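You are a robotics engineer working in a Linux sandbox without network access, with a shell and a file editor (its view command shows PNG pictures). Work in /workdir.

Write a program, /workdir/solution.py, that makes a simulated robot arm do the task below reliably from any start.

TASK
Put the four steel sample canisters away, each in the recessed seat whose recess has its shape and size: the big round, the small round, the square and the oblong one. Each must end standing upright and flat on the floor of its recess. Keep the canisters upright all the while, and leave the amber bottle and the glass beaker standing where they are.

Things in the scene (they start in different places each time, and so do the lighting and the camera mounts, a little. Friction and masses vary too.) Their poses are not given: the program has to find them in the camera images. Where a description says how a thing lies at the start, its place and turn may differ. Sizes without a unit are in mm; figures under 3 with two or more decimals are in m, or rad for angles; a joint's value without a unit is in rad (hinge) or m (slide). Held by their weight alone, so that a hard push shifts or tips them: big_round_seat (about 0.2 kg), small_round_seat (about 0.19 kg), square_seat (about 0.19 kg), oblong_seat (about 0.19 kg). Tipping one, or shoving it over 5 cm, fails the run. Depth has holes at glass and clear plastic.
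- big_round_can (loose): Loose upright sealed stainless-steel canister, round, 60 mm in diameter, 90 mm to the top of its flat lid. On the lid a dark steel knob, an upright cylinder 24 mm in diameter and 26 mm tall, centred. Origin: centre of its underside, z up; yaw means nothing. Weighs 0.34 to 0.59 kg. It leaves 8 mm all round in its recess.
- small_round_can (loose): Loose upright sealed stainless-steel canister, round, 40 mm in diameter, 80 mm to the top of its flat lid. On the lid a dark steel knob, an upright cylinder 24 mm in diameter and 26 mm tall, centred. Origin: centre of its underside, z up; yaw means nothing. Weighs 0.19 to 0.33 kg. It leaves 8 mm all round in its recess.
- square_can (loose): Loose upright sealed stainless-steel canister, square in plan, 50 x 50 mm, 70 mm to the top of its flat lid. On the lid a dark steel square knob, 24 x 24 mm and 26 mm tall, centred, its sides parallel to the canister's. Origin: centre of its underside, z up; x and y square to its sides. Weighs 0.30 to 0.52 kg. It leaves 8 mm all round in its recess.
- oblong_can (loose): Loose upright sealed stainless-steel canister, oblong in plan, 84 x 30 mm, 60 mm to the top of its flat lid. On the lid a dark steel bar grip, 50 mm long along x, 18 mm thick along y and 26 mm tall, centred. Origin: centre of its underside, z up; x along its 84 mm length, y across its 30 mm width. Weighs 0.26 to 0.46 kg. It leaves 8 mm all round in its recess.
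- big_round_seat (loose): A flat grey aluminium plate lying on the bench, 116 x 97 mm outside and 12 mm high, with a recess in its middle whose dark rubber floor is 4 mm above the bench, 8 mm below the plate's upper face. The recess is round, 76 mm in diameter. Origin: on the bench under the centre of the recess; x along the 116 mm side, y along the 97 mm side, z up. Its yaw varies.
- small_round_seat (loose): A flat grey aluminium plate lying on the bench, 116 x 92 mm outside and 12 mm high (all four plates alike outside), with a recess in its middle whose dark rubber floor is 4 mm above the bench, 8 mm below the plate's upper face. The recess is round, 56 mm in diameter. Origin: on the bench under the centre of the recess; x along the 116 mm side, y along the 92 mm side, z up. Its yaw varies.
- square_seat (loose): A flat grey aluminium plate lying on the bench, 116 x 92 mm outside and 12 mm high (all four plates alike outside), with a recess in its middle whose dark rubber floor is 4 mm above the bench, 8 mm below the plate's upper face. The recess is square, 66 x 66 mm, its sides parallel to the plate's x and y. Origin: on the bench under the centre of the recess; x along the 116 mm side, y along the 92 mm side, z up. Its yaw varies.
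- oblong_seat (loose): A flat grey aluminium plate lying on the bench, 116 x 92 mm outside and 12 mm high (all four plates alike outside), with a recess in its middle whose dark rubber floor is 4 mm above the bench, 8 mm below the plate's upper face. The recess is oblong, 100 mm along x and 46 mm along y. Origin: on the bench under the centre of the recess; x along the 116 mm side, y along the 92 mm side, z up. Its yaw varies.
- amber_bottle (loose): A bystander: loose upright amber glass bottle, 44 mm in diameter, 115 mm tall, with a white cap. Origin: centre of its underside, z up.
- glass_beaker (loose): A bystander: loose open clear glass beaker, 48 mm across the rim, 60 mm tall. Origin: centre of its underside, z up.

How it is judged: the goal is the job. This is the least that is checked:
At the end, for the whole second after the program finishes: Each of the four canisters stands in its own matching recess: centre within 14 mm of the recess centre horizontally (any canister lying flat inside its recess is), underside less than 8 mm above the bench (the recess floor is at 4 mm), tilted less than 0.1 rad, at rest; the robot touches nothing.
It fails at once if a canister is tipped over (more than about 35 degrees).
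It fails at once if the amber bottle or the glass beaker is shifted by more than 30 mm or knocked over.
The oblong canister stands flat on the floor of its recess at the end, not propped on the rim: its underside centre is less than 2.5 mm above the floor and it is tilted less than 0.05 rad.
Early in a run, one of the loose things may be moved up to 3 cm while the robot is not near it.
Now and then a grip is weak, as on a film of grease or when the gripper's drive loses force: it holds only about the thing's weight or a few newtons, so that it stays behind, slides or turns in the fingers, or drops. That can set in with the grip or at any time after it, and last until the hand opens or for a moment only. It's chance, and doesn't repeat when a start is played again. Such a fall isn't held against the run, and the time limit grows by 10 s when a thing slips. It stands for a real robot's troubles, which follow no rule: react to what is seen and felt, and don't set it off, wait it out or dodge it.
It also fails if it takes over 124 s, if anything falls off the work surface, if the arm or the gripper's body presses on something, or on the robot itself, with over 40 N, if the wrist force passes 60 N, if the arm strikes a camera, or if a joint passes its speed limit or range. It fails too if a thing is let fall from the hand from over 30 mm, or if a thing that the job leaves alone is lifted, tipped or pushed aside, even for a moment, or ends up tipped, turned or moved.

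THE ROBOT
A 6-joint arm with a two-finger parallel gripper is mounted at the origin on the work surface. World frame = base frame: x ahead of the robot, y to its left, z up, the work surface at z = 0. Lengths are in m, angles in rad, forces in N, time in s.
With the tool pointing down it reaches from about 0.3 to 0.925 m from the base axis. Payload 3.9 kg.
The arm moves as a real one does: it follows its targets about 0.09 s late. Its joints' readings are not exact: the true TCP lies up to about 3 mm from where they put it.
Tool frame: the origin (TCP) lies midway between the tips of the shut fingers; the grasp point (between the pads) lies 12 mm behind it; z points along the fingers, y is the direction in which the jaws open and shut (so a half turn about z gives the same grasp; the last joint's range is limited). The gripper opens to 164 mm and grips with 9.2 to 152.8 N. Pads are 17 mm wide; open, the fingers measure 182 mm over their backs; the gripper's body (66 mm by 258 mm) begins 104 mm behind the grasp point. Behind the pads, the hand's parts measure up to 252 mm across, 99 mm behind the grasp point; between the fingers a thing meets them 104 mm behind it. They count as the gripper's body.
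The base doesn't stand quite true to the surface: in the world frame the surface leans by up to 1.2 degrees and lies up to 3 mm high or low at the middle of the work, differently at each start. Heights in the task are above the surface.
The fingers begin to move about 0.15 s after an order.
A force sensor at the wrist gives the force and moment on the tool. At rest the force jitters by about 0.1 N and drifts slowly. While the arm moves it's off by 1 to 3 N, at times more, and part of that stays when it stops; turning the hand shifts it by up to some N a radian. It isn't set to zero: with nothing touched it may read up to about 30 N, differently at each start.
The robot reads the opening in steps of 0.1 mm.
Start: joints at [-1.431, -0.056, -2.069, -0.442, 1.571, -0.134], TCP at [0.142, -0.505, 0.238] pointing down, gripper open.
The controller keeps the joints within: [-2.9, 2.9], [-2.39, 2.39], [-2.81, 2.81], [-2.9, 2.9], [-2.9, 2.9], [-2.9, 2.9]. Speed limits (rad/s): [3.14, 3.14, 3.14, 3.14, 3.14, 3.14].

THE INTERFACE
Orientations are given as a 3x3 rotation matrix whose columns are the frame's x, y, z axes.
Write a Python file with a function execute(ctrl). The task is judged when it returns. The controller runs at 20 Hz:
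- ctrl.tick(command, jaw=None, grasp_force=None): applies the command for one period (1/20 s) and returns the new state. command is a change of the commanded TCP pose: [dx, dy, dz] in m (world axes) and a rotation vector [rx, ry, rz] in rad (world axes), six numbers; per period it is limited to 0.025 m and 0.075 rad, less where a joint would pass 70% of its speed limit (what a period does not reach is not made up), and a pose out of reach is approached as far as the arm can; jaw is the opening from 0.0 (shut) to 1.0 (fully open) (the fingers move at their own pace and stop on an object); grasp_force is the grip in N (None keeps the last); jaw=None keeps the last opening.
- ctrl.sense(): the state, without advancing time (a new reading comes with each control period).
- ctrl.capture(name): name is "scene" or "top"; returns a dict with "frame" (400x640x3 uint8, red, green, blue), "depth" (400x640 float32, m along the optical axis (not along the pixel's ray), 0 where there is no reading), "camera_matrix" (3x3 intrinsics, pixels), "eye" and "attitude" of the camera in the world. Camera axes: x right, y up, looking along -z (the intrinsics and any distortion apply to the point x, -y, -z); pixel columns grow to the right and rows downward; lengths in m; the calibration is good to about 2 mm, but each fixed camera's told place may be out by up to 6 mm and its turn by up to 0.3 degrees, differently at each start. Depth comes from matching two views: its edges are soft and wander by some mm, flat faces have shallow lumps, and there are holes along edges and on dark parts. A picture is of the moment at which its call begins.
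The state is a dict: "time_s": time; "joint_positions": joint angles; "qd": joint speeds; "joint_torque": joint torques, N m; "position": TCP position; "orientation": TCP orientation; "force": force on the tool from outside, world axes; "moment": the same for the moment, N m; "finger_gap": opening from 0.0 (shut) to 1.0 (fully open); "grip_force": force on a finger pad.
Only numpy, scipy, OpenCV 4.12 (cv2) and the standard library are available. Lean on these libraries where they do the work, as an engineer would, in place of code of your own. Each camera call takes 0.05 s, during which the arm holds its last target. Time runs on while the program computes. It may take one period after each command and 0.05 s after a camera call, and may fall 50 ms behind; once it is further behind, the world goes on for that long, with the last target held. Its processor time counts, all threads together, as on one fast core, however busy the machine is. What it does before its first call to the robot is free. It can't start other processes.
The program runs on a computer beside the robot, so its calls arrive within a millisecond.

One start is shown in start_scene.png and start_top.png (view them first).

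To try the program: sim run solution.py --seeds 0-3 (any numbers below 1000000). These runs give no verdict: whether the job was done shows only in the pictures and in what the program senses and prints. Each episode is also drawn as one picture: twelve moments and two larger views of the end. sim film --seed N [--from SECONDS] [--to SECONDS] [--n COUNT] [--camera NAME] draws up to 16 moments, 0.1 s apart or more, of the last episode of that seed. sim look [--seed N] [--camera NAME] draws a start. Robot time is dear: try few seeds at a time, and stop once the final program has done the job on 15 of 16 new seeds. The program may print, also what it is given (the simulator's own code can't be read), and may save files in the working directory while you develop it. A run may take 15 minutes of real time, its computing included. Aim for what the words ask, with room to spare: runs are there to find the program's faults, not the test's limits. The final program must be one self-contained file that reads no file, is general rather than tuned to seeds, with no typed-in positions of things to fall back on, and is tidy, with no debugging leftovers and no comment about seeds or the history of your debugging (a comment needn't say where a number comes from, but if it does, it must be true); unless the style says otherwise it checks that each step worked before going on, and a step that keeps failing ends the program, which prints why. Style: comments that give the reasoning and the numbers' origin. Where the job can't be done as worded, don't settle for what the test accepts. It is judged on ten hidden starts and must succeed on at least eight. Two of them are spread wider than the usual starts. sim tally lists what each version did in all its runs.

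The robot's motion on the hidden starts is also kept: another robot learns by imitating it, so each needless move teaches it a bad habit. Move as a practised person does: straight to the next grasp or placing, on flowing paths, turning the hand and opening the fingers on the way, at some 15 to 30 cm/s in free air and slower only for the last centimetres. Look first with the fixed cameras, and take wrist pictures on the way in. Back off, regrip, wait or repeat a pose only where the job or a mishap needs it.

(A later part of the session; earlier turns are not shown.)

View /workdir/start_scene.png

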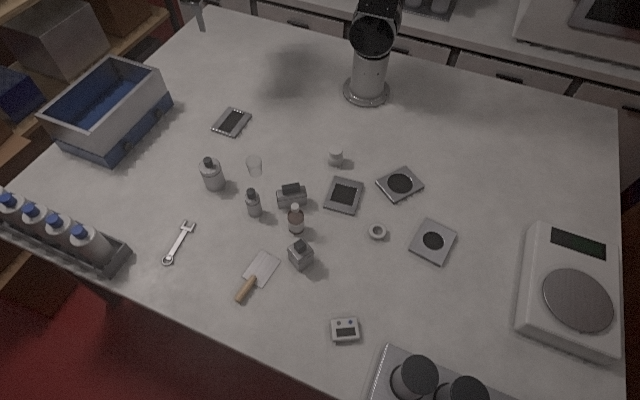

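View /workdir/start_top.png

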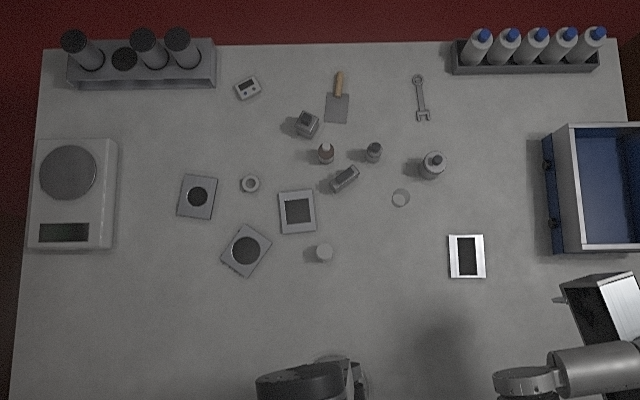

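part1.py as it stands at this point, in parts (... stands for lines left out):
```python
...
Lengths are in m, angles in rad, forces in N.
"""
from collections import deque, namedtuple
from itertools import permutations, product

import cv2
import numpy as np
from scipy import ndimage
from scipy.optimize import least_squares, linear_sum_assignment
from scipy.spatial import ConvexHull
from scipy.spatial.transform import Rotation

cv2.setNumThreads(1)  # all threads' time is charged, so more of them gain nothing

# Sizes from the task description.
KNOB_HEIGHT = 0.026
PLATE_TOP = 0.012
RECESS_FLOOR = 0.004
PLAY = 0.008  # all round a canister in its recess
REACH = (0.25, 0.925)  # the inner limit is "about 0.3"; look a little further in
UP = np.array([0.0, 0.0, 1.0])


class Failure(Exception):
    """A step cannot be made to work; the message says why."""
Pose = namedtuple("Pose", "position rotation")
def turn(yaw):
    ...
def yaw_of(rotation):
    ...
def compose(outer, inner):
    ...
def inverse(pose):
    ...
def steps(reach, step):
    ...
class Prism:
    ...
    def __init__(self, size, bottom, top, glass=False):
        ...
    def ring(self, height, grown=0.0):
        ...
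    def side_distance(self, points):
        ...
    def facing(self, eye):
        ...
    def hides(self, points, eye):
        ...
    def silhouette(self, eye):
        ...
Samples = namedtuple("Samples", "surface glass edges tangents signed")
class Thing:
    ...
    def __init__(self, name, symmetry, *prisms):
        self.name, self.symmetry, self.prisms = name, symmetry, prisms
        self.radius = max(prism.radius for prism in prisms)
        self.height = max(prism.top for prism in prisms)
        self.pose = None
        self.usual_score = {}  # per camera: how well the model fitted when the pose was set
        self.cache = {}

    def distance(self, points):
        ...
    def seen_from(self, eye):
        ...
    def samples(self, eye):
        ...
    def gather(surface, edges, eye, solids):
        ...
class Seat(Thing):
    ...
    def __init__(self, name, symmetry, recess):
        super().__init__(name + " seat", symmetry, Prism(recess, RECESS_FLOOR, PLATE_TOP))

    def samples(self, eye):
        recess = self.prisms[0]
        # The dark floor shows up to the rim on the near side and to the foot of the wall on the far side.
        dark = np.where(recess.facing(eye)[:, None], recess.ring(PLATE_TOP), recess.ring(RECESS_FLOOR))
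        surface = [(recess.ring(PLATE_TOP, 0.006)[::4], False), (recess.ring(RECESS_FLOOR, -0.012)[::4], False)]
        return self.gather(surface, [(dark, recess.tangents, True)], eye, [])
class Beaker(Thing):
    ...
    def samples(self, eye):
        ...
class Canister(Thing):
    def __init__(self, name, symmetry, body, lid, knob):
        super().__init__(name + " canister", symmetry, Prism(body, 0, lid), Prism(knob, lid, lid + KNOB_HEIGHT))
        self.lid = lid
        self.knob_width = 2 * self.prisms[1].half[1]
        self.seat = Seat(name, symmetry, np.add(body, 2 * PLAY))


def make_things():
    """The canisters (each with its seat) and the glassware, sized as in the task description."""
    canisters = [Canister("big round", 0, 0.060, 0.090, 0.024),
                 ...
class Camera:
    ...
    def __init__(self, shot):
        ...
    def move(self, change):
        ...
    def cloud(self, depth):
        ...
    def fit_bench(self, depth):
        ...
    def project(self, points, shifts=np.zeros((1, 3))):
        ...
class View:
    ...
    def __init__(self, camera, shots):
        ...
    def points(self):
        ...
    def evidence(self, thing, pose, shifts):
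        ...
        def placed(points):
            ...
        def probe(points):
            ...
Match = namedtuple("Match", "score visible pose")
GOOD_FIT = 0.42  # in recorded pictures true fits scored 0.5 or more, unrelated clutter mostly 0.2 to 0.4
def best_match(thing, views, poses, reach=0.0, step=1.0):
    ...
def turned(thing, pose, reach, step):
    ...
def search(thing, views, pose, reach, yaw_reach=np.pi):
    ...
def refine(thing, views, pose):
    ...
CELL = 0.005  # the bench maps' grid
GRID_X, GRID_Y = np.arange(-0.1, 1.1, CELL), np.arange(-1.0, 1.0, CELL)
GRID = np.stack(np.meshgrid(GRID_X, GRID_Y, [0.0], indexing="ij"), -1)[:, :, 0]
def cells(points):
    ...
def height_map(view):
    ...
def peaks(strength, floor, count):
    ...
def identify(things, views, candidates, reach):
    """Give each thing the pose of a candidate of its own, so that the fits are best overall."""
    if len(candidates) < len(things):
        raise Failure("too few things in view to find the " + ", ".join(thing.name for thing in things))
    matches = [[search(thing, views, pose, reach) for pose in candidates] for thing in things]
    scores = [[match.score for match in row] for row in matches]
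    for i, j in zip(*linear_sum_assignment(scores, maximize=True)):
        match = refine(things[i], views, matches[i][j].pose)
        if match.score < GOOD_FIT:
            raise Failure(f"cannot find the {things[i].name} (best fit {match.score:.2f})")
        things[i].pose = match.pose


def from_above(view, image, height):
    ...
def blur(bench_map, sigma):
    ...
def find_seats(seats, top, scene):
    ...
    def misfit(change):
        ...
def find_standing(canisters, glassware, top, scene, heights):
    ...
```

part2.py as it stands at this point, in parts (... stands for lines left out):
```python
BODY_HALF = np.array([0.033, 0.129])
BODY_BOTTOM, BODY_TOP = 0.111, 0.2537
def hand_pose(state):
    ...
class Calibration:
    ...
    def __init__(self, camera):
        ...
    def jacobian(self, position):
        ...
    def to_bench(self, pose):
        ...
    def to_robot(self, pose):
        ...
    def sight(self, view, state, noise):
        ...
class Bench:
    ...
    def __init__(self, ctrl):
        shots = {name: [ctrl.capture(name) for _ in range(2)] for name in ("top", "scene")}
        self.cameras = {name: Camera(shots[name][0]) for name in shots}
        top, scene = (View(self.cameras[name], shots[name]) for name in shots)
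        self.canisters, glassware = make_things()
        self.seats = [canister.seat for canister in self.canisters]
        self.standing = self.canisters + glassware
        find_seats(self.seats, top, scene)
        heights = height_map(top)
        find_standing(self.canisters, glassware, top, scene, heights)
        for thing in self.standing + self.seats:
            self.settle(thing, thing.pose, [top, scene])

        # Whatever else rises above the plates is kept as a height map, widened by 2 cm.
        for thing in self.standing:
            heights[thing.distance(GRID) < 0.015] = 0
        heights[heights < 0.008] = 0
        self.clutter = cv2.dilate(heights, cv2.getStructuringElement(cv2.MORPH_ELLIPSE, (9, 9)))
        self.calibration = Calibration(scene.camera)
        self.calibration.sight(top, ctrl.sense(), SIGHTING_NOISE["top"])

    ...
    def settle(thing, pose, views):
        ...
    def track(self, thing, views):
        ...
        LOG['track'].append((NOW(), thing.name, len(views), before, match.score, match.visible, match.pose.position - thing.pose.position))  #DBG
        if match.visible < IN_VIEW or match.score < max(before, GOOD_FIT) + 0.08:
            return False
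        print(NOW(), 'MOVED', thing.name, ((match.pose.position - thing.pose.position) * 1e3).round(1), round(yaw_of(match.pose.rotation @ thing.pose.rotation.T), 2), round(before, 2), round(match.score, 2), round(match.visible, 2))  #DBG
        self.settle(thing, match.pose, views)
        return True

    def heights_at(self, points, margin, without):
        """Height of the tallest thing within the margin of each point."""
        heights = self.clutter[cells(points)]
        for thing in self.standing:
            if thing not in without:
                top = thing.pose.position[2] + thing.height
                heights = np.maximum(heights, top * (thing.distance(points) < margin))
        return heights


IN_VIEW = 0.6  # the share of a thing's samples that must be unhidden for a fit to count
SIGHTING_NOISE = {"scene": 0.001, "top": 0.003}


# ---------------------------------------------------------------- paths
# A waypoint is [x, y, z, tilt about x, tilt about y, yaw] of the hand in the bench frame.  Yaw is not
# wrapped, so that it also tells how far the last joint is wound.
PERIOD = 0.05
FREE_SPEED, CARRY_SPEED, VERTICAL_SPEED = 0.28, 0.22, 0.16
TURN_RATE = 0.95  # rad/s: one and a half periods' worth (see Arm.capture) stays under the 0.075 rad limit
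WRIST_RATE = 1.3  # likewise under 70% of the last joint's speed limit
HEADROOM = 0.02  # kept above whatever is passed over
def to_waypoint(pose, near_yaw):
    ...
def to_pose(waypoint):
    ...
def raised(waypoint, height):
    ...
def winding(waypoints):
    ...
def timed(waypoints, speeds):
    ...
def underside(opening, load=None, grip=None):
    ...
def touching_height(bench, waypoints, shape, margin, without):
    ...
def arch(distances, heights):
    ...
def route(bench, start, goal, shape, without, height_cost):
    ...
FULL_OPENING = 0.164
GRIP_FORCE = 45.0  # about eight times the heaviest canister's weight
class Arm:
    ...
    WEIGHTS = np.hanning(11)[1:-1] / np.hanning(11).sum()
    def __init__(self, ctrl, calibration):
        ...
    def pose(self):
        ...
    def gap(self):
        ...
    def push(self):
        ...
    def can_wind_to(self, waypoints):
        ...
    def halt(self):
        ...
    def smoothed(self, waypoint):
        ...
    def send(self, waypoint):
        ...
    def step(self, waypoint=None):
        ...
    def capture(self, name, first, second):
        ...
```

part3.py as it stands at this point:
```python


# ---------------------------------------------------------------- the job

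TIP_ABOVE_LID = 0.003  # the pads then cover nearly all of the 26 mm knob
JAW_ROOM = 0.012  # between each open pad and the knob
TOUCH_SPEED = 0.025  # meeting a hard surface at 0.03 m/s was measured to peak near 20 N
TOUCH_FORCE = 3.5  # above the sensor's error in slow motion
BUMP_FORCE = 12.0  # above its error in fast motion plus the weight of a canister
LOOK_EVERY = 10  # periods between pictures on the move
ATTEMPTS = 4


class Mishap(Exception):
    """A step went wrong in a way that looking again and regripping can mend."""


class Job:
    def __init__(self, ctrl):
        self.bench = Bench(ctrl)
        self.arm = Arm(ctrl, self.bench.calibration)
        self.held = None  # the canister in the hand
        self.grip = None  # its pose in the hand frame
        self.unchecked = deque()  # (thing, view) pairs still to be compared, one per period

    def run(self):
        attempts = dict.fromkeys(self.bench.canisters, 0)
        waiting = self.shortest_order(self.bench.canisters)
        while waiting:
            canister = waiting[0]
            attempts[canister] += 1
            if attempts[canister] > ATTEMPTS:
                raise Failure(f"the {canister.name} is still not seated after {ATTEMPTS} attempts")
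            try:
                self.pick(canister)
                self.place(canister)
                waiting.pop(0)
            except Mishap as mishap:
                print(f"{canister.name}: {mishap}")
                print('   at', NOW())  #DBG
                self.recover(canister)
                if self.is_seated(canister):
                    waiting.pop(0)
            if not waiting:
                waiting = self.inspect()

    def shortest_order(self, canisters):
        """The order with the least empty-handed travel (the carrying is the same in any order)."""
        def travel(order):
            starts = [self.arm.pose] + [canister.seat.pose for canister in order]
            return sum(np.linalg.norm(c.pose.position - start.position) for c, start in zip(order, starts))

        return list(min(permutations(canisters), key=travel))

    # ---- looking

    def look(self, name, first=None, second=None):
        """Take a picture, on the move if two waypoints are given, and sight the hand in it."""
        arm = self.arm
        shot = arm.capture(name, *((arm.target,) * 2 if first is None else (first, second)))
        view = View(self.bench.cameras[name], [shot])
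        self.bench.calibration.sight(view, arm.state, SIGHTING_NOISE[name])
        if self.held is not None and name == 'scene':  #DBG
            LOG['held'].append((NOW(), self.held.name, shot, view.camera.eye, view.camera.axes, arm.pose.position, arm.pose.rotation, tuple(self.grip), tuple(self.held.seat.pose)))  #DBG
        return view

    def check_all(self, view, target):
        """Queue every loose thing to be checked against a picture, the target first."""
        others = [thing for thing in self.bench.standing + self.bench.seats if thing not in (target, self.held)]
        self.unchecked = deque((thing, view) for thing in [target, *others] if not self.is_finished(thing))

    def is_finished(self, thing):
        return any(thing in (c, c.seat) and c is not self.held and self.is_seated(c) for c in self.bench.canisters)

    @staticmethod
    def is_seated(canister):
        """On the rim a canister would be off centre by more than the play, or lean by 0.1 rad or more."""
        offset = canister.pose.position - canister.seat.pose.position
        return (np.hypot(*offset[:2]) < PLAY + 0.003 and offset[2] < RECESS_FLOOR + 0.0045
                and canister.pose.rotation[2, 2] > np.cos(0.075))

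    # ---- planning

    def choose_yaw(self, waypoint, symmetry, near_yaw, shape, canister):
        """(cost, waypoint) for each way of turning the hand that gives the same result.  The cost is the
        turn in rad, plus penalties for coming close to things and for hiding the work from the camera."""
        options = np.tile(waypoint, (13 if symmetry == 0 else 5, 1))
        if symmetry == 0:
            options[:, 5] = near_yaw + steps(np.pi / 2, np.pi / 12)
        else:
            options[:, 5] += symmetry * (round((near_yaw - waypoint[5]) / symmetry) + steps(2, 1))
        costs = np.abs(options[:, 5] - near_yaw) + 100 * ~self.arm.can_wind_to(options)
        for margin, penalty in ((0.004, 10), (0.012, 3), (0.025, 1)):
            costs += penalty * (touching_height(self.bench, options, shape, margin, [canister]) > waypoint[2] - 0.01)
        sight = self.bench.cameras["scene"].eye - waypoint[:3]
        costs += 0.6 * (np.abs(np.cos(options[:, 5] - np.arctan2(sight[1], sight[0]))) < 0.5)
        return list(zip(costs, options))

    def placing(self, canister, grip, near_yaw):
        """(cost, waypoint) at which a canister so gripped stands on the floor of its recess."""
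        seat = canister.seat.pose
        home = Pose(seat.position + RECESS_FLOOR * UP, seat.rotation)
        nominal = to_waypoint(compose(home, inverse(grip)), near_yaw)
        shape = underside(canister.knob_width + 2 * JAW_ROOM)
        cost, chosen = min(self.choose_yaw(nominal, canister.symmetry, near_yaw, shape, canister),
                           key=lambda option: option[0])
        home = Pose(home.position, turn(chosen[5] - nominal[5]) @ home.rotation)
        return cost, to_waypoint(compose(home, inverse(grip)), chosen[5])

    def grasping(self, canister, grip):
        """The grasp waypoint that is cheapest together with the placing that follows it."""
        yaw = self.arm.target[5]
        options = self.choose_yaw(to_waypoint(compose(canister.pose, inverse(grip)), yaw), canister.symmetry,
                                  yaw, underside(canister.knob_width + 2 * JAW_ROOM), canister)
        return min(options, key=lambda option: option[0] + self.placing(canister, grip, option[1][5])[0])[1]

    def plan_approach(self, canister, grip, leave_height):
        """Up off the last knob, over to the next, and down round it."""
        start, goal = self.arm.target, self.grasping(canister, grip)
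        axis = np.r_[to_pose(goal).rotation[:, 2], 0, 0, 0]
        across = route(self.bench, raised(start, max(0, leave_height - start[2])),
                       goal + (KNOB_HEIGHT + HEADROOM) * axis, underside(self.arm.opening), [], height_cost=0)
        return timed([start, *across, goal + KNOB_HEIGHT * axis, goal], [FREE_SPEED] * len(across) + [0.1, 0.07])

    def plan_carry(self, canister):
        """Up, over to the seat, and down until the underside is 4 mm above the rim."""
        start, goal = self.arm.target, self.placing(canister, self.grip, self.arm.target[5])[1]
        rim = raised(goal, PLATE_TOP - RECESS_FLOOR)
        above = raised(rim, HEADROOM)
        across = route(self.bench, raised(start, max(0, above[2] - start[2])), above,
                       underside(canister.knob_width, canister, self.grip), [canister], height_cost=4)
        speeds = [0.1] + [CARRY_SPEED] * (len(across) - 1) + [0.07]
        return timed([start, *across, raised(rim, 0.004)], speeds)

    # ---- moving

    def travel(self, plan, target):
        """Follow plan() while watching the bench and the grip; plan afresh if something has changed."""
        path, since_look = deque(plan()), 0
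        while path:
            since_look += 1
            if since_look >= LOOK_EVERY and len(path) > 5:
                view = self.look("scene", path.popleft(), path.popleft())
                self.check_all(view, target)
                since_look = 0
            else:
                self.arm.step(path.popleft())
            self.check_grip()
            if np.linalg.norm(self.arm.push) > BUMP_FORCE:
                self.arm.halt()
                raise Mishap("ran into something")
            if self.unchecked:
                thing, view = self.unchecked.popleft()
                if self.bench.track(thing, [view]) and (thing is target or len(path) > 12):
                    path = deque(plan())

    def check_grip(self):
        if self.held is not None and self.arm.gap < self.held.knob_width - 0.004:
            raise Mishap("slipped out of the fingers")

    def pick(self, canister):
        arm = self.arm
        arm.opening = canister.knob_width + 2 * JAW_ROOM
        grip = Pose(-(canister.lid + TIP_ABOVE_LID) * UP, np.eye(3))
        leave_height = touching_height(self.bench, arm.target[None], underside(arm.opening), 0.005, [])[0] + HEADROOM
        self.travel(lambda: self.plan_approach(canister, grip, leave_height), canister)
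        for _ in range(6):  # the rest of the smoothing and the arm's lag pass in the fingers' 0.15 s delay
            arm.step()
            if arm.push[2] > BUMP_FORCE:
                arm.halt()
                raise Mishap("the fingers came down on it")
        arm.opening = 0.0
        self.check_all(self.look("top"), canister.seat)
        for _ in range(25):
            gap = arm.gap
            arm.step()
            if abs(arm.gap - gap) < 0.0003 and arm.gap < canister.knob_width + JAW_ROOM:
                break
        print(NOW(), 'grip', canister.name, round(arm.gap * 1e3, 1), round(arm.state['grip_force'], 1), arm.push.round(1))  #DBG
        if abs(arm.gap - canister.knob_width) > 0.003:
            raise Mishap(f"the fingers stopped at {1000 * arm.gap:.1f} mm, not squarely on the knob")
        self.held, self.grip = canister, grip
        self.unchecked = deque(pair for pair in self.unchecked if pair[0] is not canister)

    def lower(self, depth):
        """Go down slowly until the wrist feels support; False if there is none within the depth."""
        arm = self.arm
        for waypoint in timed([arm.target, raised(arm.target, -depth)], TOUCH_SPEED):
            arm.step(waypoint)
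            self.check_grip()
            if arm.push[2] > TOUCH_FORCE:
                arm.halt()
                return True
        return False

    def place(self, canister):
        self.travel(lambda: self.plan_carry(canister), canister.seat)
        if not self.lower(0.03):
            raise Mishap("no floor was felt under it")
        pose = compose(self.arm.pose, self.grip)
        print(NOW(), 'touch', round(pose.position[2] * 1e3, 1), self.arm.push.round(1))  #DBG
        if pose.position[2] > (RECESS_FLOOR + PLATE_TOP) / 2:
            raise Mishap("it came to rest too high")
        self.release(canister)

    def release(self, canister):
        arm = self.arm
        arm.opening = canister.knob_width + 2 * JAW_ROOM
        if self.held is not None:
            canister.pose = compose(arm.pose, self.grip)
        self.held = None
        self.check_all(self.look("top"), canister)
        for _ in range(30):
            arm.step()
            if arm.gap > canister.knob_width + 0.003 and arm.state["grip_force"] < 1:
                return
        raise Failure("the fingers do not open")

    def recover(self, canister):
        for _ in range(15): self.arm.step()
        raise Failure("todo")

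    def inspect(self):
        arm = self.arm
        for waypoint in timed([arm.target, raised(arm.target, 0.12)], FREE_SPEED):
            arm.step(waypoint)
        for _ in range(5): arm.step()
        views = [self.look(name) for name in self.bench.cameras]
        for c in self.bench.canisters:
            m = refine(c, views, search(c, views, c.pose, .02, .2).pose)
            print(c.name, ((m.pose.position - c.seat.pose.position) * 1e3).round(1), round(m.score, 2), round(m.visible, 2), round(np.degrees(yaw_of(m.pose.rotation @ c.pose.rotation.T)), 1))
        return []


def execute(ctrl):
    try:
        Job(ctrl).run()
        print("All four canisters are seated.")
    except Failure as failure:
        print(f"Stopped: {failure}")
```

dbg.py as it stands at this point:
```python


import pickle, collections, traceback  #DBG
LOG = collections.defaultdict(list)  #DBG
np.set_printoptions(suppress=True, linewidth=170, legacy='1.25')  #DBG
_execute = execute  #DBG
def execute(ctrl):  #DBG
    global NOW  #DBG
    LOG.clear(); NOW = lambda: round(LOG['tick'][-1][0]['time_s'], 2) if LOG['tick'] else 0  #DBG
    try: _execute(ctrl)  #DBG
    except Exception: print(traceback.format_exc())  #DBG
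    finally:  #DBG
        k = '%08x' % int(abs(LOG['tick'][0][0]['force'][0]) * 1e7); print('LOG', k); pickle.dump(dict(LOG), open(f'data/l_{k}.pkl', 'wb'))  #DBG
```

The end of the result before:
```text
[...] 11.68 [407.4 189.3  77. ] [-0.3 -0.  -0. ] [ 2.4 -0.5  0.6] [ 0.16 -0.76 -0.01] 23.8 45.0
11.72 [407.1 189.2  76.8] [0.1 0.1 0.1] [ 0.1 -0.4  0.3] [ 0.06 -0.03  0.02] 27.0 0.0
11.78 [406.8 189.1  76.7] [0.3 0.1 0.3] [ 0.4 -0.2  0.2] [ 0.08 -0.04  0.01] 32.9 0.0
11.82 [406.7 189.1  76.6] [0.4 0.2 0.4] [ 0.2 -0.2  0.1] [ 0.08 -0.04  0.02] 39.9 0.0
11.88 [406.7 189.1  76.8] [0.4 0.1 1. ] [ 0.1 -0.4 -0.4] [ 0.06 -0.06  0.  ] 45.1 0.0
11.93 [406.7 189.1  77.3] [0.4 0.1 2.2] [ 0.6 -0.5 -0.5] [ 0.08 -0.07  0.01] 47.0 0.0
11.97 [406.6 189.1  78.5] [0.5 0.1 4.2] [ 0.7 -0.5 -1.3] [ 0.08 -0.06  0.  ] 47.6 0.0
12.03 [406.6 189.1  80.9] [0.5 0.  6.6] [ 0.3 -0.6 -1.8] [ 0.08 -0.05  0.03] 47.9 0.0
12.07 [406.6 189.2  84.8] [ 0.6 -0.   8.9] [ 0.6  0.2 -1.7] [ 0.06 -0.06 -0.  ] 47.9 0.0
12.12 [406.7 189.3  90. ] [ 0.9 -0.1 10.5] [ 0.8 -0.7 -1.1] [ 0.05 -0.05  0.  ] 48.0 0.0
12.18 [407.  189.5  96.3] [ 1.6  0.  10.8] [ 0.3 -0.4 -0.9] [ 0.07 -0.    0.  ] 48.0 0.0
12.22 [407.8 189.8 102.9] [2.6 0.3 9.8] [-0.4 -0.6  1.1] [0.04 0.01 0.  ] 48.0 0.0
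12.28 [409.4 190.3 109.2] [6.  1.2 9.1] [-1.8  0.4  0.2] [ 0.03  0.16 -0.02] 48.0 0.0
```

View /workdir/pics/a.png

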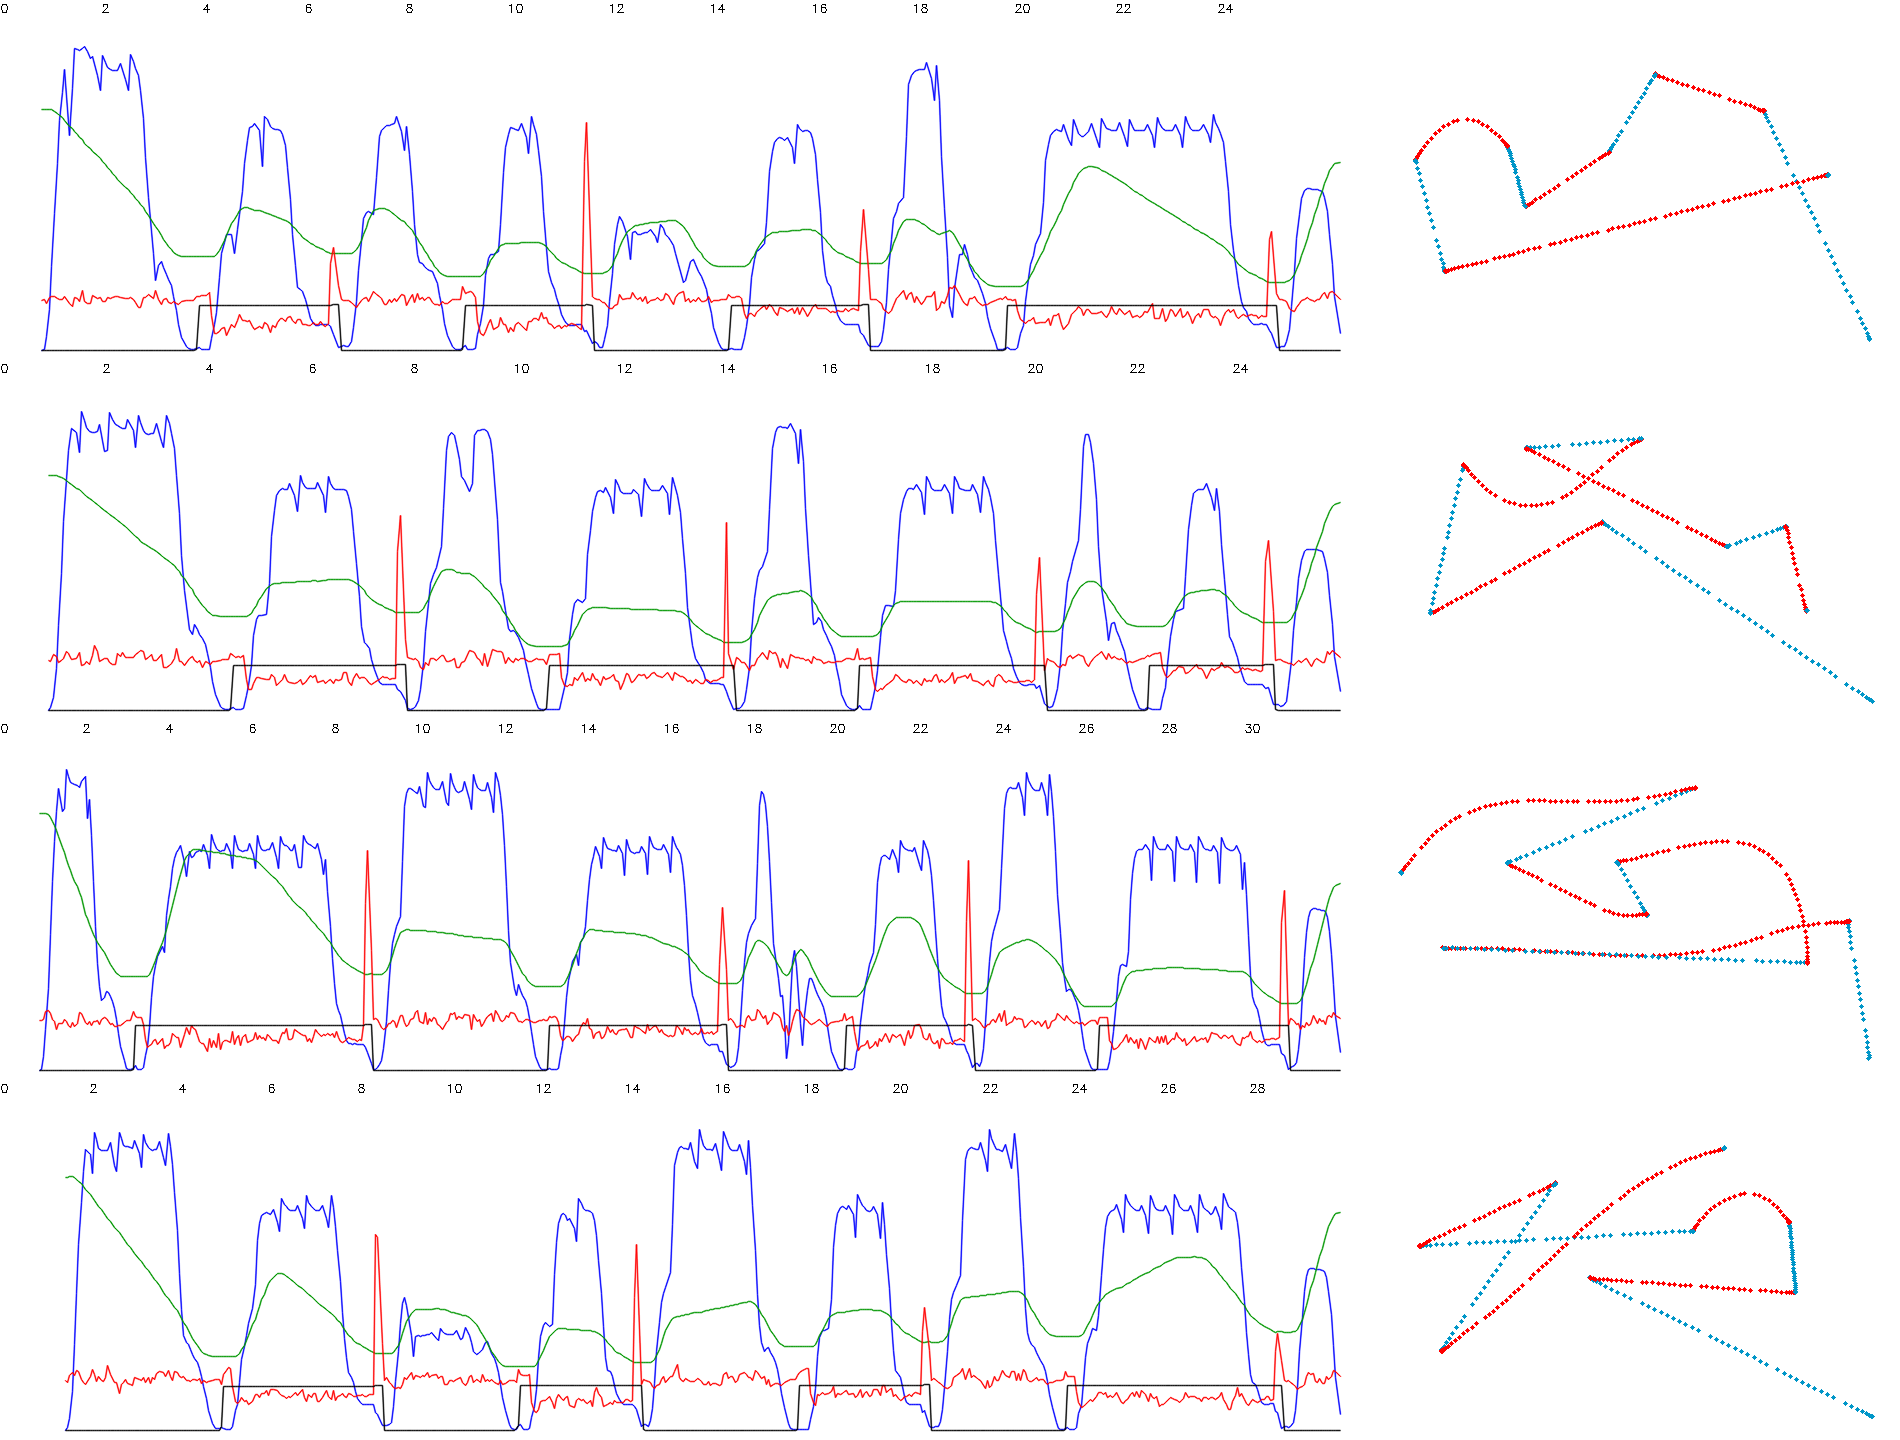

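```bash
cd /workdir; python3 - <<'E'
s=open('part1.py').read()
s=s.replace("        self.usual_score = {}  # per camera: how well the model fitted when the pose was set\n",
"""        self.sightings = {}  # each camera's own best fit, against which a later picture is compared
        # How far two cameras' fits were seen to disagree, with some to spare.
        self.tolerance = 0.022 if prisms[0].glass else 0.008
""").replace("from scipy import ndimage\n","").replace("linear_sum_assignment\n","linear_sum_assignment, minimize\n",1)
s+='''

def fit_leaning(canister, views, knob):
    """Fit a dropped canister, which may lean on an edge, given about where the top of its knob is."""
    def pose_at(x):  # the knob's top, two tilts, yaw
        rotation = Rotation.from_rotvec([x[3], x[4], 0]).as_matrix() @ turn(x[5])
        return Pose(x[:3] - canister.height * rotation[:, 2], rotation)

    yaw = yaw_of(search(canister, views, pose_at(np.r_[knob, 0, 0, 0]), 0.012).pose.rotation)
    upright = best_match(canister, views, [pose_at(np.r_[knob + dz * UP, 0, 0, yaw]) for dz in steps(0.008, 0.002)],
                         0.01, 0.002)
    upright = refine(canister, views, upright.pose)
    tilts = product(steps(0.36, 0.12), repeat=2)  # a 12 mm step under the narrowest side makes about 0.4 rad
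    position, rotation = best_match(canister, views, [pose_at(np.r_[knob, tilt, yaw]) for tilt in tilts],
                                    0.009, 0.003).pose
    start = np.r_[position + canister.height * rotation[:, 2], -rotation[1, 2], rotation[0, 2], yaw]
    simplex = start + np.vstack([np.zeros(6), np.diag([0.003] * 3 + [0.06] * 3)])
    best = minimize(lambda x: -best_match(canister, views, [pose_at(x)]).score, start, method="Nelder-Mead",
                    options={"initial_simplex": simplex, "maxfev": 150}).x
    leaning = best_match(canister, views, [pose_at(best)])
    print('   fit', knob.round(3), round(upright.score, 2), upright.pose.position.round(4), round(leaning.score, 2), best.round(3), round(upright.visible, 2))  #DBG
    return leaning if leaning.score > upright.score + 0.05 else upright  # more freedom always gains a little
'''
open('part1.py','w').write(s)

s=open('part2.py').read()
s=s.replace('''        for thing in self.standing + self.seats:
            self.settle(thing, thing.pose, [top, scene])
''','''        for thing, view in product(self.standing + self.seats, (top, scene)):
            match = refine(thing, [view], search(thing, [view], thing.pose, thing.tolerance / 2, 0).pose)
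            if match.visible > IN_VIEW:
                thing.sightings[view.camera] = match
''')
a=s.index('    @staticmethod\n    def settle');b=s.index('    def heights_at')
s=s[:a]+'''    @staticmethod
    def track(thing, view):
        """Follow a thing that may have been moved (by up to 3 cm); True if it has been."""
        earlier = thing.sightings.get(view.camera)
        present = best_match(thing, [view], [earlier.pose if earlier else thing.pose])
        if present.visible < IN_VIEW / 2 or (earlier and present.score > 0.9 * earlier.score):
            return False
        match = refine(thing, [view], search(thing, [view], present.pose, 0.036, 0.3).pose)
        LOG['track'].append((NOW(), thing.name, earlier and earlier.score, present.score, match.score, match.visible, match.pose.position - present.pose.position))  #DBG
        if match.visible < IN_VIEW or match.score < max(SURE_FIT, 0.8 * earlier.score if earlier else 0):
            return False
        shift = np.linalg.norm(match.pose.position - present.pose.position)
        if shift > (thing.tolerance / 3 if earlier else thing.tolerance) and match.score > present.score + 0.1:
            print(NOW(), 'MOVED', thing.name, ((match.pose.position - thing.pose.position) * 1e3).round(1), round(yaw_of(match.pose.rotation @ thing.pose.rotation.T), 2), round(present.score, 2), round(match.score, 2), round(match.visible, 2))  #DBG
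            thing.pose, thing.sightings = match.pose, {view.camera: match}
            return True
        thing.sightings.setdefault(view.camera, match)
        return False

    def find_again(self, canister, views):
        """Look for a canister within 15 cm of where it was lost; True if it is found standing."""
        points = np.vstack([view.points() for view in views])
        points = points[(np.linalg.norm(points[:, :2] - canister.pose.position[:2], axis=1) < 0.15)
                        & (points[:, 2] > canister.lid) & (points[:, 2] < canister.height + 0.03)]
        if len(points):
            points = points[self.heights_at(points[None], 0.01, [canister])[0] < canister.lid - 0.01]
        # The knob is the top of the biggest clump of what is left; stray depth points make no clump.
        counts = np.zeros(GRID.shape[:2])
        np.add.at(counts, cells(points), 1)
        clump = GRID.reshape(-1, 3)[np.argmax(blur(counts, 0.01))]
        points = points[np.linalg.norm(points[:, :2] - clump[:2], axis=1) < 0.04]
        if len(points) < 20:
            return False
        top = np.percentile(points[:, 2], 95)
        knob = np.r_[points[points[:, 2] > top - 0.008, :2].mean(0), top]
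        match = fit_leaning(canister, views, knob)
        if match.score < GOOD_FIT or match.visible < IN_VIEW * 0.7:  # one camera of the two will do
            return False
        canister.pose, canister.sightings = match.pose, {}
        return True

'''+s[b:]
s=s.replace("IN_VIEW = 0.6","SURE_FIT = 0.5\nIN_VIEW = 0.6")
open('part2.py','w').write(s)

s=open('part3.py').read()
s=s.replace('''TOUCH_SPEED = 0.025  # meeting a hard surface at 0.03 m/s was measured to peak near 20 N
''','''# Landing at 0.025 m/s was measured to peak near 35 N: safe for a chance meeting with the rim, while the
# floor, which is met every time, is met at half that speed.
RIM_SPEED, FLOOR_SPEED = 0.025, 0.012
''')
a=s.index('    def run(self)');b=s.index('    def shortest_order')
s=s[:a]+'''    def run(self):
        for _ in range(ATTEMPTS):
            for canister in self.shortest_order(self.unseated()):
                self.put_away(canister)
            self.inspect()
            if not self.unseated():
                return
        raise Failure(f"the {self.unseated()[0].name} does not stay in its seat")

    def put_away(self, canister):
        for _ in range(ATTEMPTS):
            try:
                if self.held is None:
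                    self.pick(canister)
                self.place(canister)
                return
            except Mishap as mishap:
                print(f"{canister.name}: {mishap}")
                print('   at', NOW())  #DBG
                self.recover(canister)
                if self.held is None and self.is_seated(canister):
                    return
        raise Failure(f"the {canister.name} is still not seated after {ATTEMPTS} attempts")

    def unseated(self):
        return [canister for canister in self.bench.canisters if not self.is_seated(canister)]

'''+s[b:]
a=s.index('    def check_all');b=s.index('    @staticmethod\n    def is_seated')
s=s[:a]+'''    def check_all(self, view, target):
        """Queue the loose things to be checked against a picture, the target first."""
        done = [canister for canister in self.bench.canisters if self.is_seated(canister)]
        skipped = [target, self.held, *done, *(canister.seat for canister in done)]
        others = [thing for thing in self.bench.standing + self.bench.seats if thing not in skipped]
        self.unchecked = deque((thing, view) for thing in [target, *others] if thing is not None)

    def see_held(self, view, reach):
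        """Fits of the canister in the hand: at the height it was gripped at, and at whatever height is best."""
        position, rotation = compose(self.arm.pose, self.grip)
        matches = [best_match(self.held, [view], [Pose(position - drop * UP, rotation)], reach, 0.0015)
                   for drop in np.arange(0, KNOB_HEIGHT, 0.003)]
        return matches[0], max(matches, key=lambda match: match.score)

'''+s[b:]
s=s.replace('''                since_look = 0
            else''','''                since_look = 0
                if self.held:  #DBG
                    a, b = self.see_held(view, 0.003)  #DBG
                    LOG['slide'].append((NOW(), a.score, b.score, b.visible, *(b.pose.position - compose(self.arm.pose, self.grip).position)))  #DBG
                    if b.score > a.score + .06: print(NOW(), 'SLID', np.round(LOG['slide'][-1], 3), self.arm.state['grip_force'])  #DBG
            else''')
a=s.index('    def check_grip');b=s.index('    def pick')
s=s[:a]+'''    def check_grip(self):
        if self.held is not None and self.arm.gap < self.held.knob_width - 0.004:
            self.let_go()
            raise Mishap("slipped out of the fingers")

    def let_go(self):
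        """Order the fingers open and note where the canister is left."""
        canister, self.held = self.held, None
        canister.pose, canister.sightings = compose(self.arm.pose, self.grip), {}
        self.arm.opening = canister.knob_width + 2 * JAW_ROOM

    def move_and_look(self, *waypoints):
        """Go through the waypoints and take a picture with each camera as the hand comes to rest."""
        for waypoint in [*timed([self.arm.target, *waypoints], FREE_SPEED), *[waypoints[-1]] * 5]:
            self.arm.step(waypoint)
        self.unchecked.clear()
        return [self.look(name) for name in ("top", "scene")]

'''+s[b:]
a=s.index('    def lower');b=s.index('def execute')
s=s[:a]+'''    def lower(self, floor):
        """Go down until the wrist feels support, expected with the canister's underside at the given height."""
        arm = self.arm
        landed = raised(arm.target, floor - compose(to_pose(arm.target), self.grip).position[2])
        for waypoint in timed([arm.target, raised(landed, 0.003), raised(landed, -0.012)], [RIM_SPEED, FLOOR_SPEED]):
            arm.step(waypoint)
            self.check_grip()
            if arm.push[2] > TOUCH_FORCE:
                break
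        arm.halt()

    def place(self, canister):
        self.travel(lambda: self.plan_carry(canister), canister.seat)
        self.lower(RECESS_FLOOR)
        height = compose(self.arm.pose, self.grip).position[2]
        print(NOW(), 'touch', round(height * 1e3, 1), self.arm.push.round(1))  #DBG
        if height > HALF_WAY:  # it is on the rim, unless it has slid down in the fingers
            match = self.see_held(self.look("scene"), 0.015)[1]
            print('   held', match.score, match.visible, match.pose.position - canister.seat.pose.position)  #DBG
            if match.score < GOOD_FIT or not canister.seat.holds(match.pose):
                raise Mishap("came down on the rim")
            self.grip = compose(inverse(self.arm.pose), match.pose)
        self.release(canister)

    def release(self, canister):
        self.let_go()
        self.check_all(self.look("top"), None)
        for _ in range(40):
            self.arm.step()
            if self.arm.gap > canister.knob_width + 0.003:
                return
        raise Failure("the fingers do not open")

    def recover(self, canister):
        """Rise until the cameras see under the hand, and find out how things stand."""
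        if self.held is None:
            self.relocate(canister)
            return
        scene = self.move_and_look(raised(self.arm.target, 0.07))[1]
        match = self.see_held(scene, 0.015)[1]
        if match.score > GOOD_FIT:
            self.grip = compose(inverse(self.arm.pose), match.pose)
        seat = canister.seat
        match = refine(seat, [scene], search(seat, [scene], seat.pose, 0.036, 0.3).pose)
        print('   regrip', self.grip.position.round(4), match.score, match.visible, match.pose.position - seat.pose.position)  #DBG
        if match.score > SURE_FIT:
            seat.pose, seat.sightings = match.pose, {scene.camera: match}

    def relocate(self, canister):
        """Find a canister afresh: from above it, or if the arm hides it, from one side and then the other."""
        above = raised(self.arm.target, max(0, 0.18 - self.arm.target[2]))
        for swing in (0, 0.35, -0.35):  # about the base
            aside = np.r_[turn(swing) @ above[:3], 0, 0, above[5] + swing]
            if self.bench.find_again(canister, self.move_and_look(above, aside)):
                return
        raise Failure(f"the {canister.name} is not standing anywhere near where it was lost")

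    def inspect(self):
        """Lift the hand clear and check the canisters by sight.  Any that the arm hides were felt to land."""
        views = self.move_and_look(raised(self.arm.target, max(0, 0.18 - self.arm.target[2])))
        for canister in self.bench.canisters:
            clear = [view for view in views if best_match(canister, [view], [canister.pose]).visible > 0.8]
            if clear:
                match = refine(canister, clear, search(canister, clear, canister.pose, 0.012, 0.2).pose)
                print('END', canister.name, ((match.pose.position - canister.seat.pose.position) * 1e3).round(1), round(match.score, 2), len(clear), round(np.degrees(yaw_of(match.pose.rotation @ canister.pose.rotation.T)), 1))  #DBG
                if match.score < GOOD_FIT or not canister.seat.holds(match.pose):
                    self.relocate(canister)


'''+s[b:]
a=s.index('    @staticmethod\n    def is_seated');b=s.index('    # ---- planning')
s=s[:a]+s[b:]
s=s.replace('self.is_seated(canister)','canister.seated')
open('part3.py','w').write(s)
s=open('part1.py').read()
s=s.replace('''Prism(recess, RECESS_FLOOR, PLATE_TOP))
''','''Prism(recess, RECESS_FLOOR, PLATE_TOP))

    def holds(self, pose):
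        """Whether a canister so posed is in the recess.  On the rim it would be off centre by more than the
        play (3 mm are allowed for the fit), stand high, or lean by 8 mm over 84 mm or more."""
        offset = pose.position - self.pose.position
        return np.hypot(*offset[:2]) < PLAY + 0.003 and offset[2] < HALF_WAY and pose.rotation[2, 2] > np.cos(0.07)
''').replace('''np.add(body, 2 * PLAY))
''','''np.add(body, 2 * PLAY))

    @property
    def seated(self):
        return self.seat.holds(self.pose)
''').replace("PLAY = 0.008","HALF_WAY = (PLATE_TOP + RECESS_FLOOR) / 2\nPLAY = 0.008")
open('part1.py','w').write(s)
E
cat > run.sh <<'E'
#!/bin/bash
sim run $1 --seeds $2 > out.txt; cat out.txt >> all_out.txt
awk '/^seed/{s=$2;sub(":","",s)} /LOG /{print "mv data/l_"$2".pkl data/log"s".pkl"}' out.txt | sh
grep -v -e 'LOG ' -e printed: -e 'drawn, pic' out.txt | sed 's/(forces smoothed.*limit)//;s/ canister / /;s/  */ /g' | awk '/ grip | touch |END/{printf "%s;",$0;next}{print}'; grep 'drawn, pic' out.txt | tail -1
E
cat part1.py part2.py part3.py dbg.py > dev.py; ./run.sh dev.py 4-11
```

```text
seed 4: ran (3.03 s, 0.98 s of it while the program computed)
 peaks : {'wrist_N': 6.8, 'joint_speed': 0.23}
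 Traceback (most recent call last):
 File "/workdir/dev.py", line 1070, in execute
 try: _execute(ctrl) #DBG
 ~~~~~~~~^^^^^^
 File "/workdir/dev.py", line 1057, in execute
 Job(ctrl).run()
 ~~~~~~~~~~~~~^^
 File "/workdir/dev.py", line 807, in run
 self.put_away(canister)
 ~~~~~~~~~~~~~^^^^^^^^^^
 File "/workdir/dev.py", line 817, in put_away
 self.pick(canister)
 ~~~~~~~~~^^^^^^^^^^
 File "/workdir/dev.py", line 967, in pick
 self.travel(lambda: self.plan_approach(canister, grip, leave_height), canister)
 ~~~~~~~~~~~^^^^^^^^^^^^^^^^^^^^^^^^^^^^^^^^^^^^^^^^^^^^^^^^^^^^^^^^^^^^^^^^^^^^
 File "/workdir/dev.py", line 941, in travel
 if self.bench.track(thing, [view]) and (thing is target or len(path) > 12):
 ~~~~~~~~~~~~~~~~^^^^^^^^^^^^^^^
 File "/workdir/dev.py", line 561, in track
 earlier = thing.sightings.get(view.camera)
 ^^^^^^^^^^^
 AttributeError: 'list' object has no attribute 'camera'
 
seed 5: ran (2.54 s, 0.49 s of it while the program computed)
 peaks : {'wrist_N': 6.67, 'joint_speed': 0.52}
 Traceback (most recent call last):
 File "/workdir/dev.py", line 1070, in execute
 try: _execute(ctrl) #DBG
 ~~~~~~~~^^^^^^
 File "/workdir/dev.py", line 1057, in execute
 Job(ctrl).run()
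 ~~~~~~~~~~~~~^^
 File "/workdir/dev.py", line 807, in run
 self.put_away(canister)
 ~~~~~~~~~~~~~^^^^^^^^^^
 File "/workdir/dev.py", line 817, in put_away
 self.pick(canister)
 ~~~~~~~~~^^^^^^^^^^
 File "/workdir/dev.py", line 967, in pick
 self.travel(lambda: self.plan_approach(canister, grip, leave_height), canister)
 ~~~~~~~~~~~^^^^^^^^^^^^^^^^^^^^^^^^^^^^^^^^^^^^^^^^^^^^^^^^^^^^^^^^^^^^^^^^^^^^
 File "/workdir/dev.py", line 941, in travel
 if self.bench.track(thing, [view]) and (thing is target or len(path) > 12):
 ~~~~~~~~~~~~~~~~^^^^^^^^^^^^^^^
 File "/workdir/dev.py", line 561, in track
 earlier = thing.sightings.get(view.camera)
 ^^^^^^^^^^^
 AttributeError: 'list' object has no attribute 'camera'
 
seed 6: ran (2.62 s, 0.57 s of it while the program computed)
 peaks : {'wrist_N': 6.71, 'joint_speed': 0.2}
 Traceback (most recent call last):
 File "/workdir/dev.py", line 1070, in execute
 try: _execute(ctrl) #DBG
 ~~~~~~~~^^^^^^
 File "/workdir/dev.py", line 1057, in execute
 Job(ctrl).run()
 ~~~~~~~~~~~~~^^
 File "/workdir/dev.py", line 807, in run
 self.put_away(canister)
 ~~~~~~~~~~~~~^^^^^^^^^^
 File "/workdir/dev.py", line 817, in put_away
 self.pick(canister)
 ~~~~~~~~~^^^^^^^^^^
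 File "/workdir/dev.py", line 967, in pick
 self.travel(lambda: self.plan_approach(canister, grip, leave_height), canister)
 ~~~~~~~~~~~^^^^^^^^^^^^^^^^^^^^^^^^^^^^^^^^^^^^^^^^^^^^^^^^^^^^^^^^^^^^^^^^^^^^
 File "/workdir/dev.py", line 941, in travel
 if self.bench.track(thing, [view]) and (thing is target or len(path) > 12):
 ~~~~~~~~~~~~~~~~^^^^^^^^^^^^^^^
 File "/workdir/dev.py", line 561, in track
 earlier = thing.sightings.get(view.camera)
 ^^^^^^^^^^^
 AttributeError: 'list' object has no attribute 'camera'
 
seed 7: ran (2.62 s, 0.57 s of it while the program computed)
 peaks : {'wrist_N': 6.75, 'joint_speed': 0.49}
 Traceback (most recent call last):
 File "/workdir/dev.py", line 1070, in execute
 try: _execute(ctrl) #DBG
 ~~~~~~~~^^^^^^
 File "/workdir/dev.py", line 1057, in execute
 Job(ctrl).run()
 ~~~~~~~~~~~~~^^
 File "/workdir/dev.py", line 807, in run
 self.put_away(canister)
 ~~~~~~~~~~~~~^^^^^^^^^^
 File "/workdir/dev.py", line 817, in put_away
 self.pick(canister)
 ~~~~~~~~~^^^^^^^^^^
 File "/workdir/dev.py", line 967, in pick
 self.travel(lambda: self.plan_approach(canister, grip, leave_height), canister)
 ~~~~~~~~~~~^^^^^^^^^^^^^^^^^^^^^^^^^^^^^^^^^^^^^^^^^^^^^^^^^^^^^^^^^^^^^^^^^^^^
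 File "/workdir/dev.py", line 941, in travel
 if self.bench.track(thing, [view]) and (thing is target or len(path) > 12):
 ~~~~~~~~~~~~~~~~^^^^^^^^^^^^^^^
 File "/workdir/dev.py", line 561, in track
 earlier = thing.sightings.get(view.camera)
 ^^^^^^^^^^^
 AttributeError: 'list' object has no attribute 'camera'
 
seed 8: ran (2.98 s, 0.93 s of it while the program computed)
 peaks : {'wrist_N': 6.76, 'joint_speed': 0.25}
 Traceback (most recent call last):
 File "/workdir/dev.py", line 1070, in execute
 try: _execute(ctrl) #DBG
 ~~~~~~~~^^^^^^
 File "/workdir/dev.py", line 1057, in execute
 Job(ctrl).run()
 ~~~~~~~~~~~~~^^
 File "/workdir/dev.py", line 807, in run
 self.put_away(canister)
 ~~~~~~~~~~~~~^^^^^^^^^^
 File "/workdir/dev.py", line 817, in put_away
 self.pick(canister)
 ~~~~~~~~~^^^^^^^^^^
 File "/workdir/dev.py", line 967, in pick
 self.travel(lambda: self.plan_approach(canister, grip, leave_height), canister)
 ~~~~~~~~~~~^^^^^^^^^^^^^^^^^^^^^^^^^^^^^^^^^^^^^^^^^^^^^^^^^^^^^^^^^^^^^^^^^^^^
 File "/workdir/dev.py", line 941, in travel
 if self.bench.track(thing, [view]) and (thing is target or len(path) > 12):
 ~~~~~~~~~~~~~~~~^^^^^^^^^^^^^^^
 File "/workdir/dev.py", line 561, in track
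 earlier = thing.sightings.get(view.camera)
 ^^^^^^^^^^^
 AttributeError: 'list' object has no attribute 'camera'
 
seed 9: ran (2.67 s, 0.62 s of it while the program computed)
 peaks : {'wrist_N': 6.77, 'joint_speed': 0.43}
 Traceback (most recent call last):
 File "/workdir/dev.py", line 1070, in execute
 try: _execute(ctrl) #DBG
 ~~~~~~~~^^^^^^
 File "/workdir/dev.py", line 1057, in execute
 Job(ctrl).run()
 ~~~~~~~~~~~~~^^
 File "/workdir/dev.py", line 807, in run
 self.put_away(canister)
 ~~~~~~~~~~~~~^^^^^^^^^^
 File "/workdir/dev.py", line 817, in put_away
 self.pick(canister)
 ~~~~~~~~~^^^^^^^^^^
 File "/workdir/dev.py", line 967, in pick
 self.travel(lambda: self.plan_approach(canister, grip, leave_height), canister)
 ~~~~~~~~~~~^^^^^^^^^^^^^^^^^^^^^^^^^^^^^^^^^^^^^^^^^^^^^^^^^^^^^^^^^^^^^^^^^^^^
 File "/workdir/dev.py", line 941, in travel
 if self.bench.track(thing, [view]) and (thing is target or len(path) > 12):
 ~~~~~~~~~~~~~~~~^^^^^^^^^^^^^^^
 File "/workdir/dev.py", line 561, in track
 earlier = thing.sightings.get(view.camera)
 ^^^^^^^^^^^
 AttributeError: 'list' object has no attribute 'camera'
 
seed 10: ran (2.68 s, 0.63 s of it while the program computed)
 peaks : {'wrist_N': 6.74, 'joint_speed': 0.35}
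 Traceback (most recent call last):
 File "/workdir/dev.py", line 1070, in execute
 try: _execute(ctrl) #DBG
 ~~~~~~~~^^^^^^
 File "/workdir/dev.py", line 1057, in execute
 Job(ctrl).run()
 ~~~~~~~~~~~~~^^
 File "/workdir/dev.py", line 807, in run
 self.put_away(canister)
 ~~~~~~~~~~~~~^^^^^^^^^^
 File "/workdir/dev.py", line 817, in put_away
 self.pick(canister)
 ~~~~~~~~~^^^^^^^^^^
 File "/workdir/dev.py", line 967, in pick
 self.travel(lambda: self.plan_approach(canister, grip, leave_height), canister)
 ~~~~~~~~~~~^^^^^^^^^^^^^^^^^^^^^^^^^^^^^^^^^^^^^^^^^^^^^^^^^^^^^^^^^^^^^^^^^^^^
 File "/workdir/dev.py", line 941, in travel
 if self.bench.track(thing, [view]) and (thing is target or len(path) > 12):
 ~~~~~~~~~~~~~~~~^^^^^^^^^^^^^^^
 File "/workdir/dev.py", line 561, in track
 earlier = thing.sightings.get(view.camera)
 ^^^^^^^^^^^
 AttributeError: 'list' object has no attribute 'camera'
 
seed 11: ran (2.98 s, 0.92 s of it while the program computed)
 peaks : {'wrist_N': 6.68, 'joint_speed': 0.33}
 Traceback (most recent call last):
 File "/workdir/dev.py", line 1070, in execute
 try: _execute(ctrl) #DBG
 ~~~~~~~~^^^^^^
 File "/workdir/dev.py", line 1057, in execute
 Job(ctrl).run()
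 ~~~~~~~~~~~~~^^
 File "/workdir/dev.py", line 807, in run
 self.put_away(canister)
 ~~~~~~~~~~~~~^^^^^^^^^^
 File "/workdir/dev.py", line 817, in put_away
 self.pick(canister)
 ~~~~~~~~~^^^^^^^^^^
 File "/workdir/dev.py", line 967, in pick
 self.travel(lambda: self.plan_approach(canister, grip, leave_height), canister)
 ~~~~~~~~~~~^^^^^^^^^^^^^^^^^^^^^^^^^^^^^^^^^^^^^^^^^^^^^^^^^^^^^^^^^^^^^^^^^^^^
 File "/workdir/dev.py", line 941, in travel
 if self.bench.track(thing, [view]) and (thing is target or len(path) > 12):
 ~~~~~~~~~~~~~~~~^^^^^^^^^^^^^^^
 File "/workdir/dev.py", line 561, in track
 earlier = thing.sightings.get(view.camera)
 ^^^^^^^^^^^
 AttributeError: 'list' object has no attribute 'camera'
 
8 run
seed 11 drawn, picture: /workdir/pics/film_33_11.png
```

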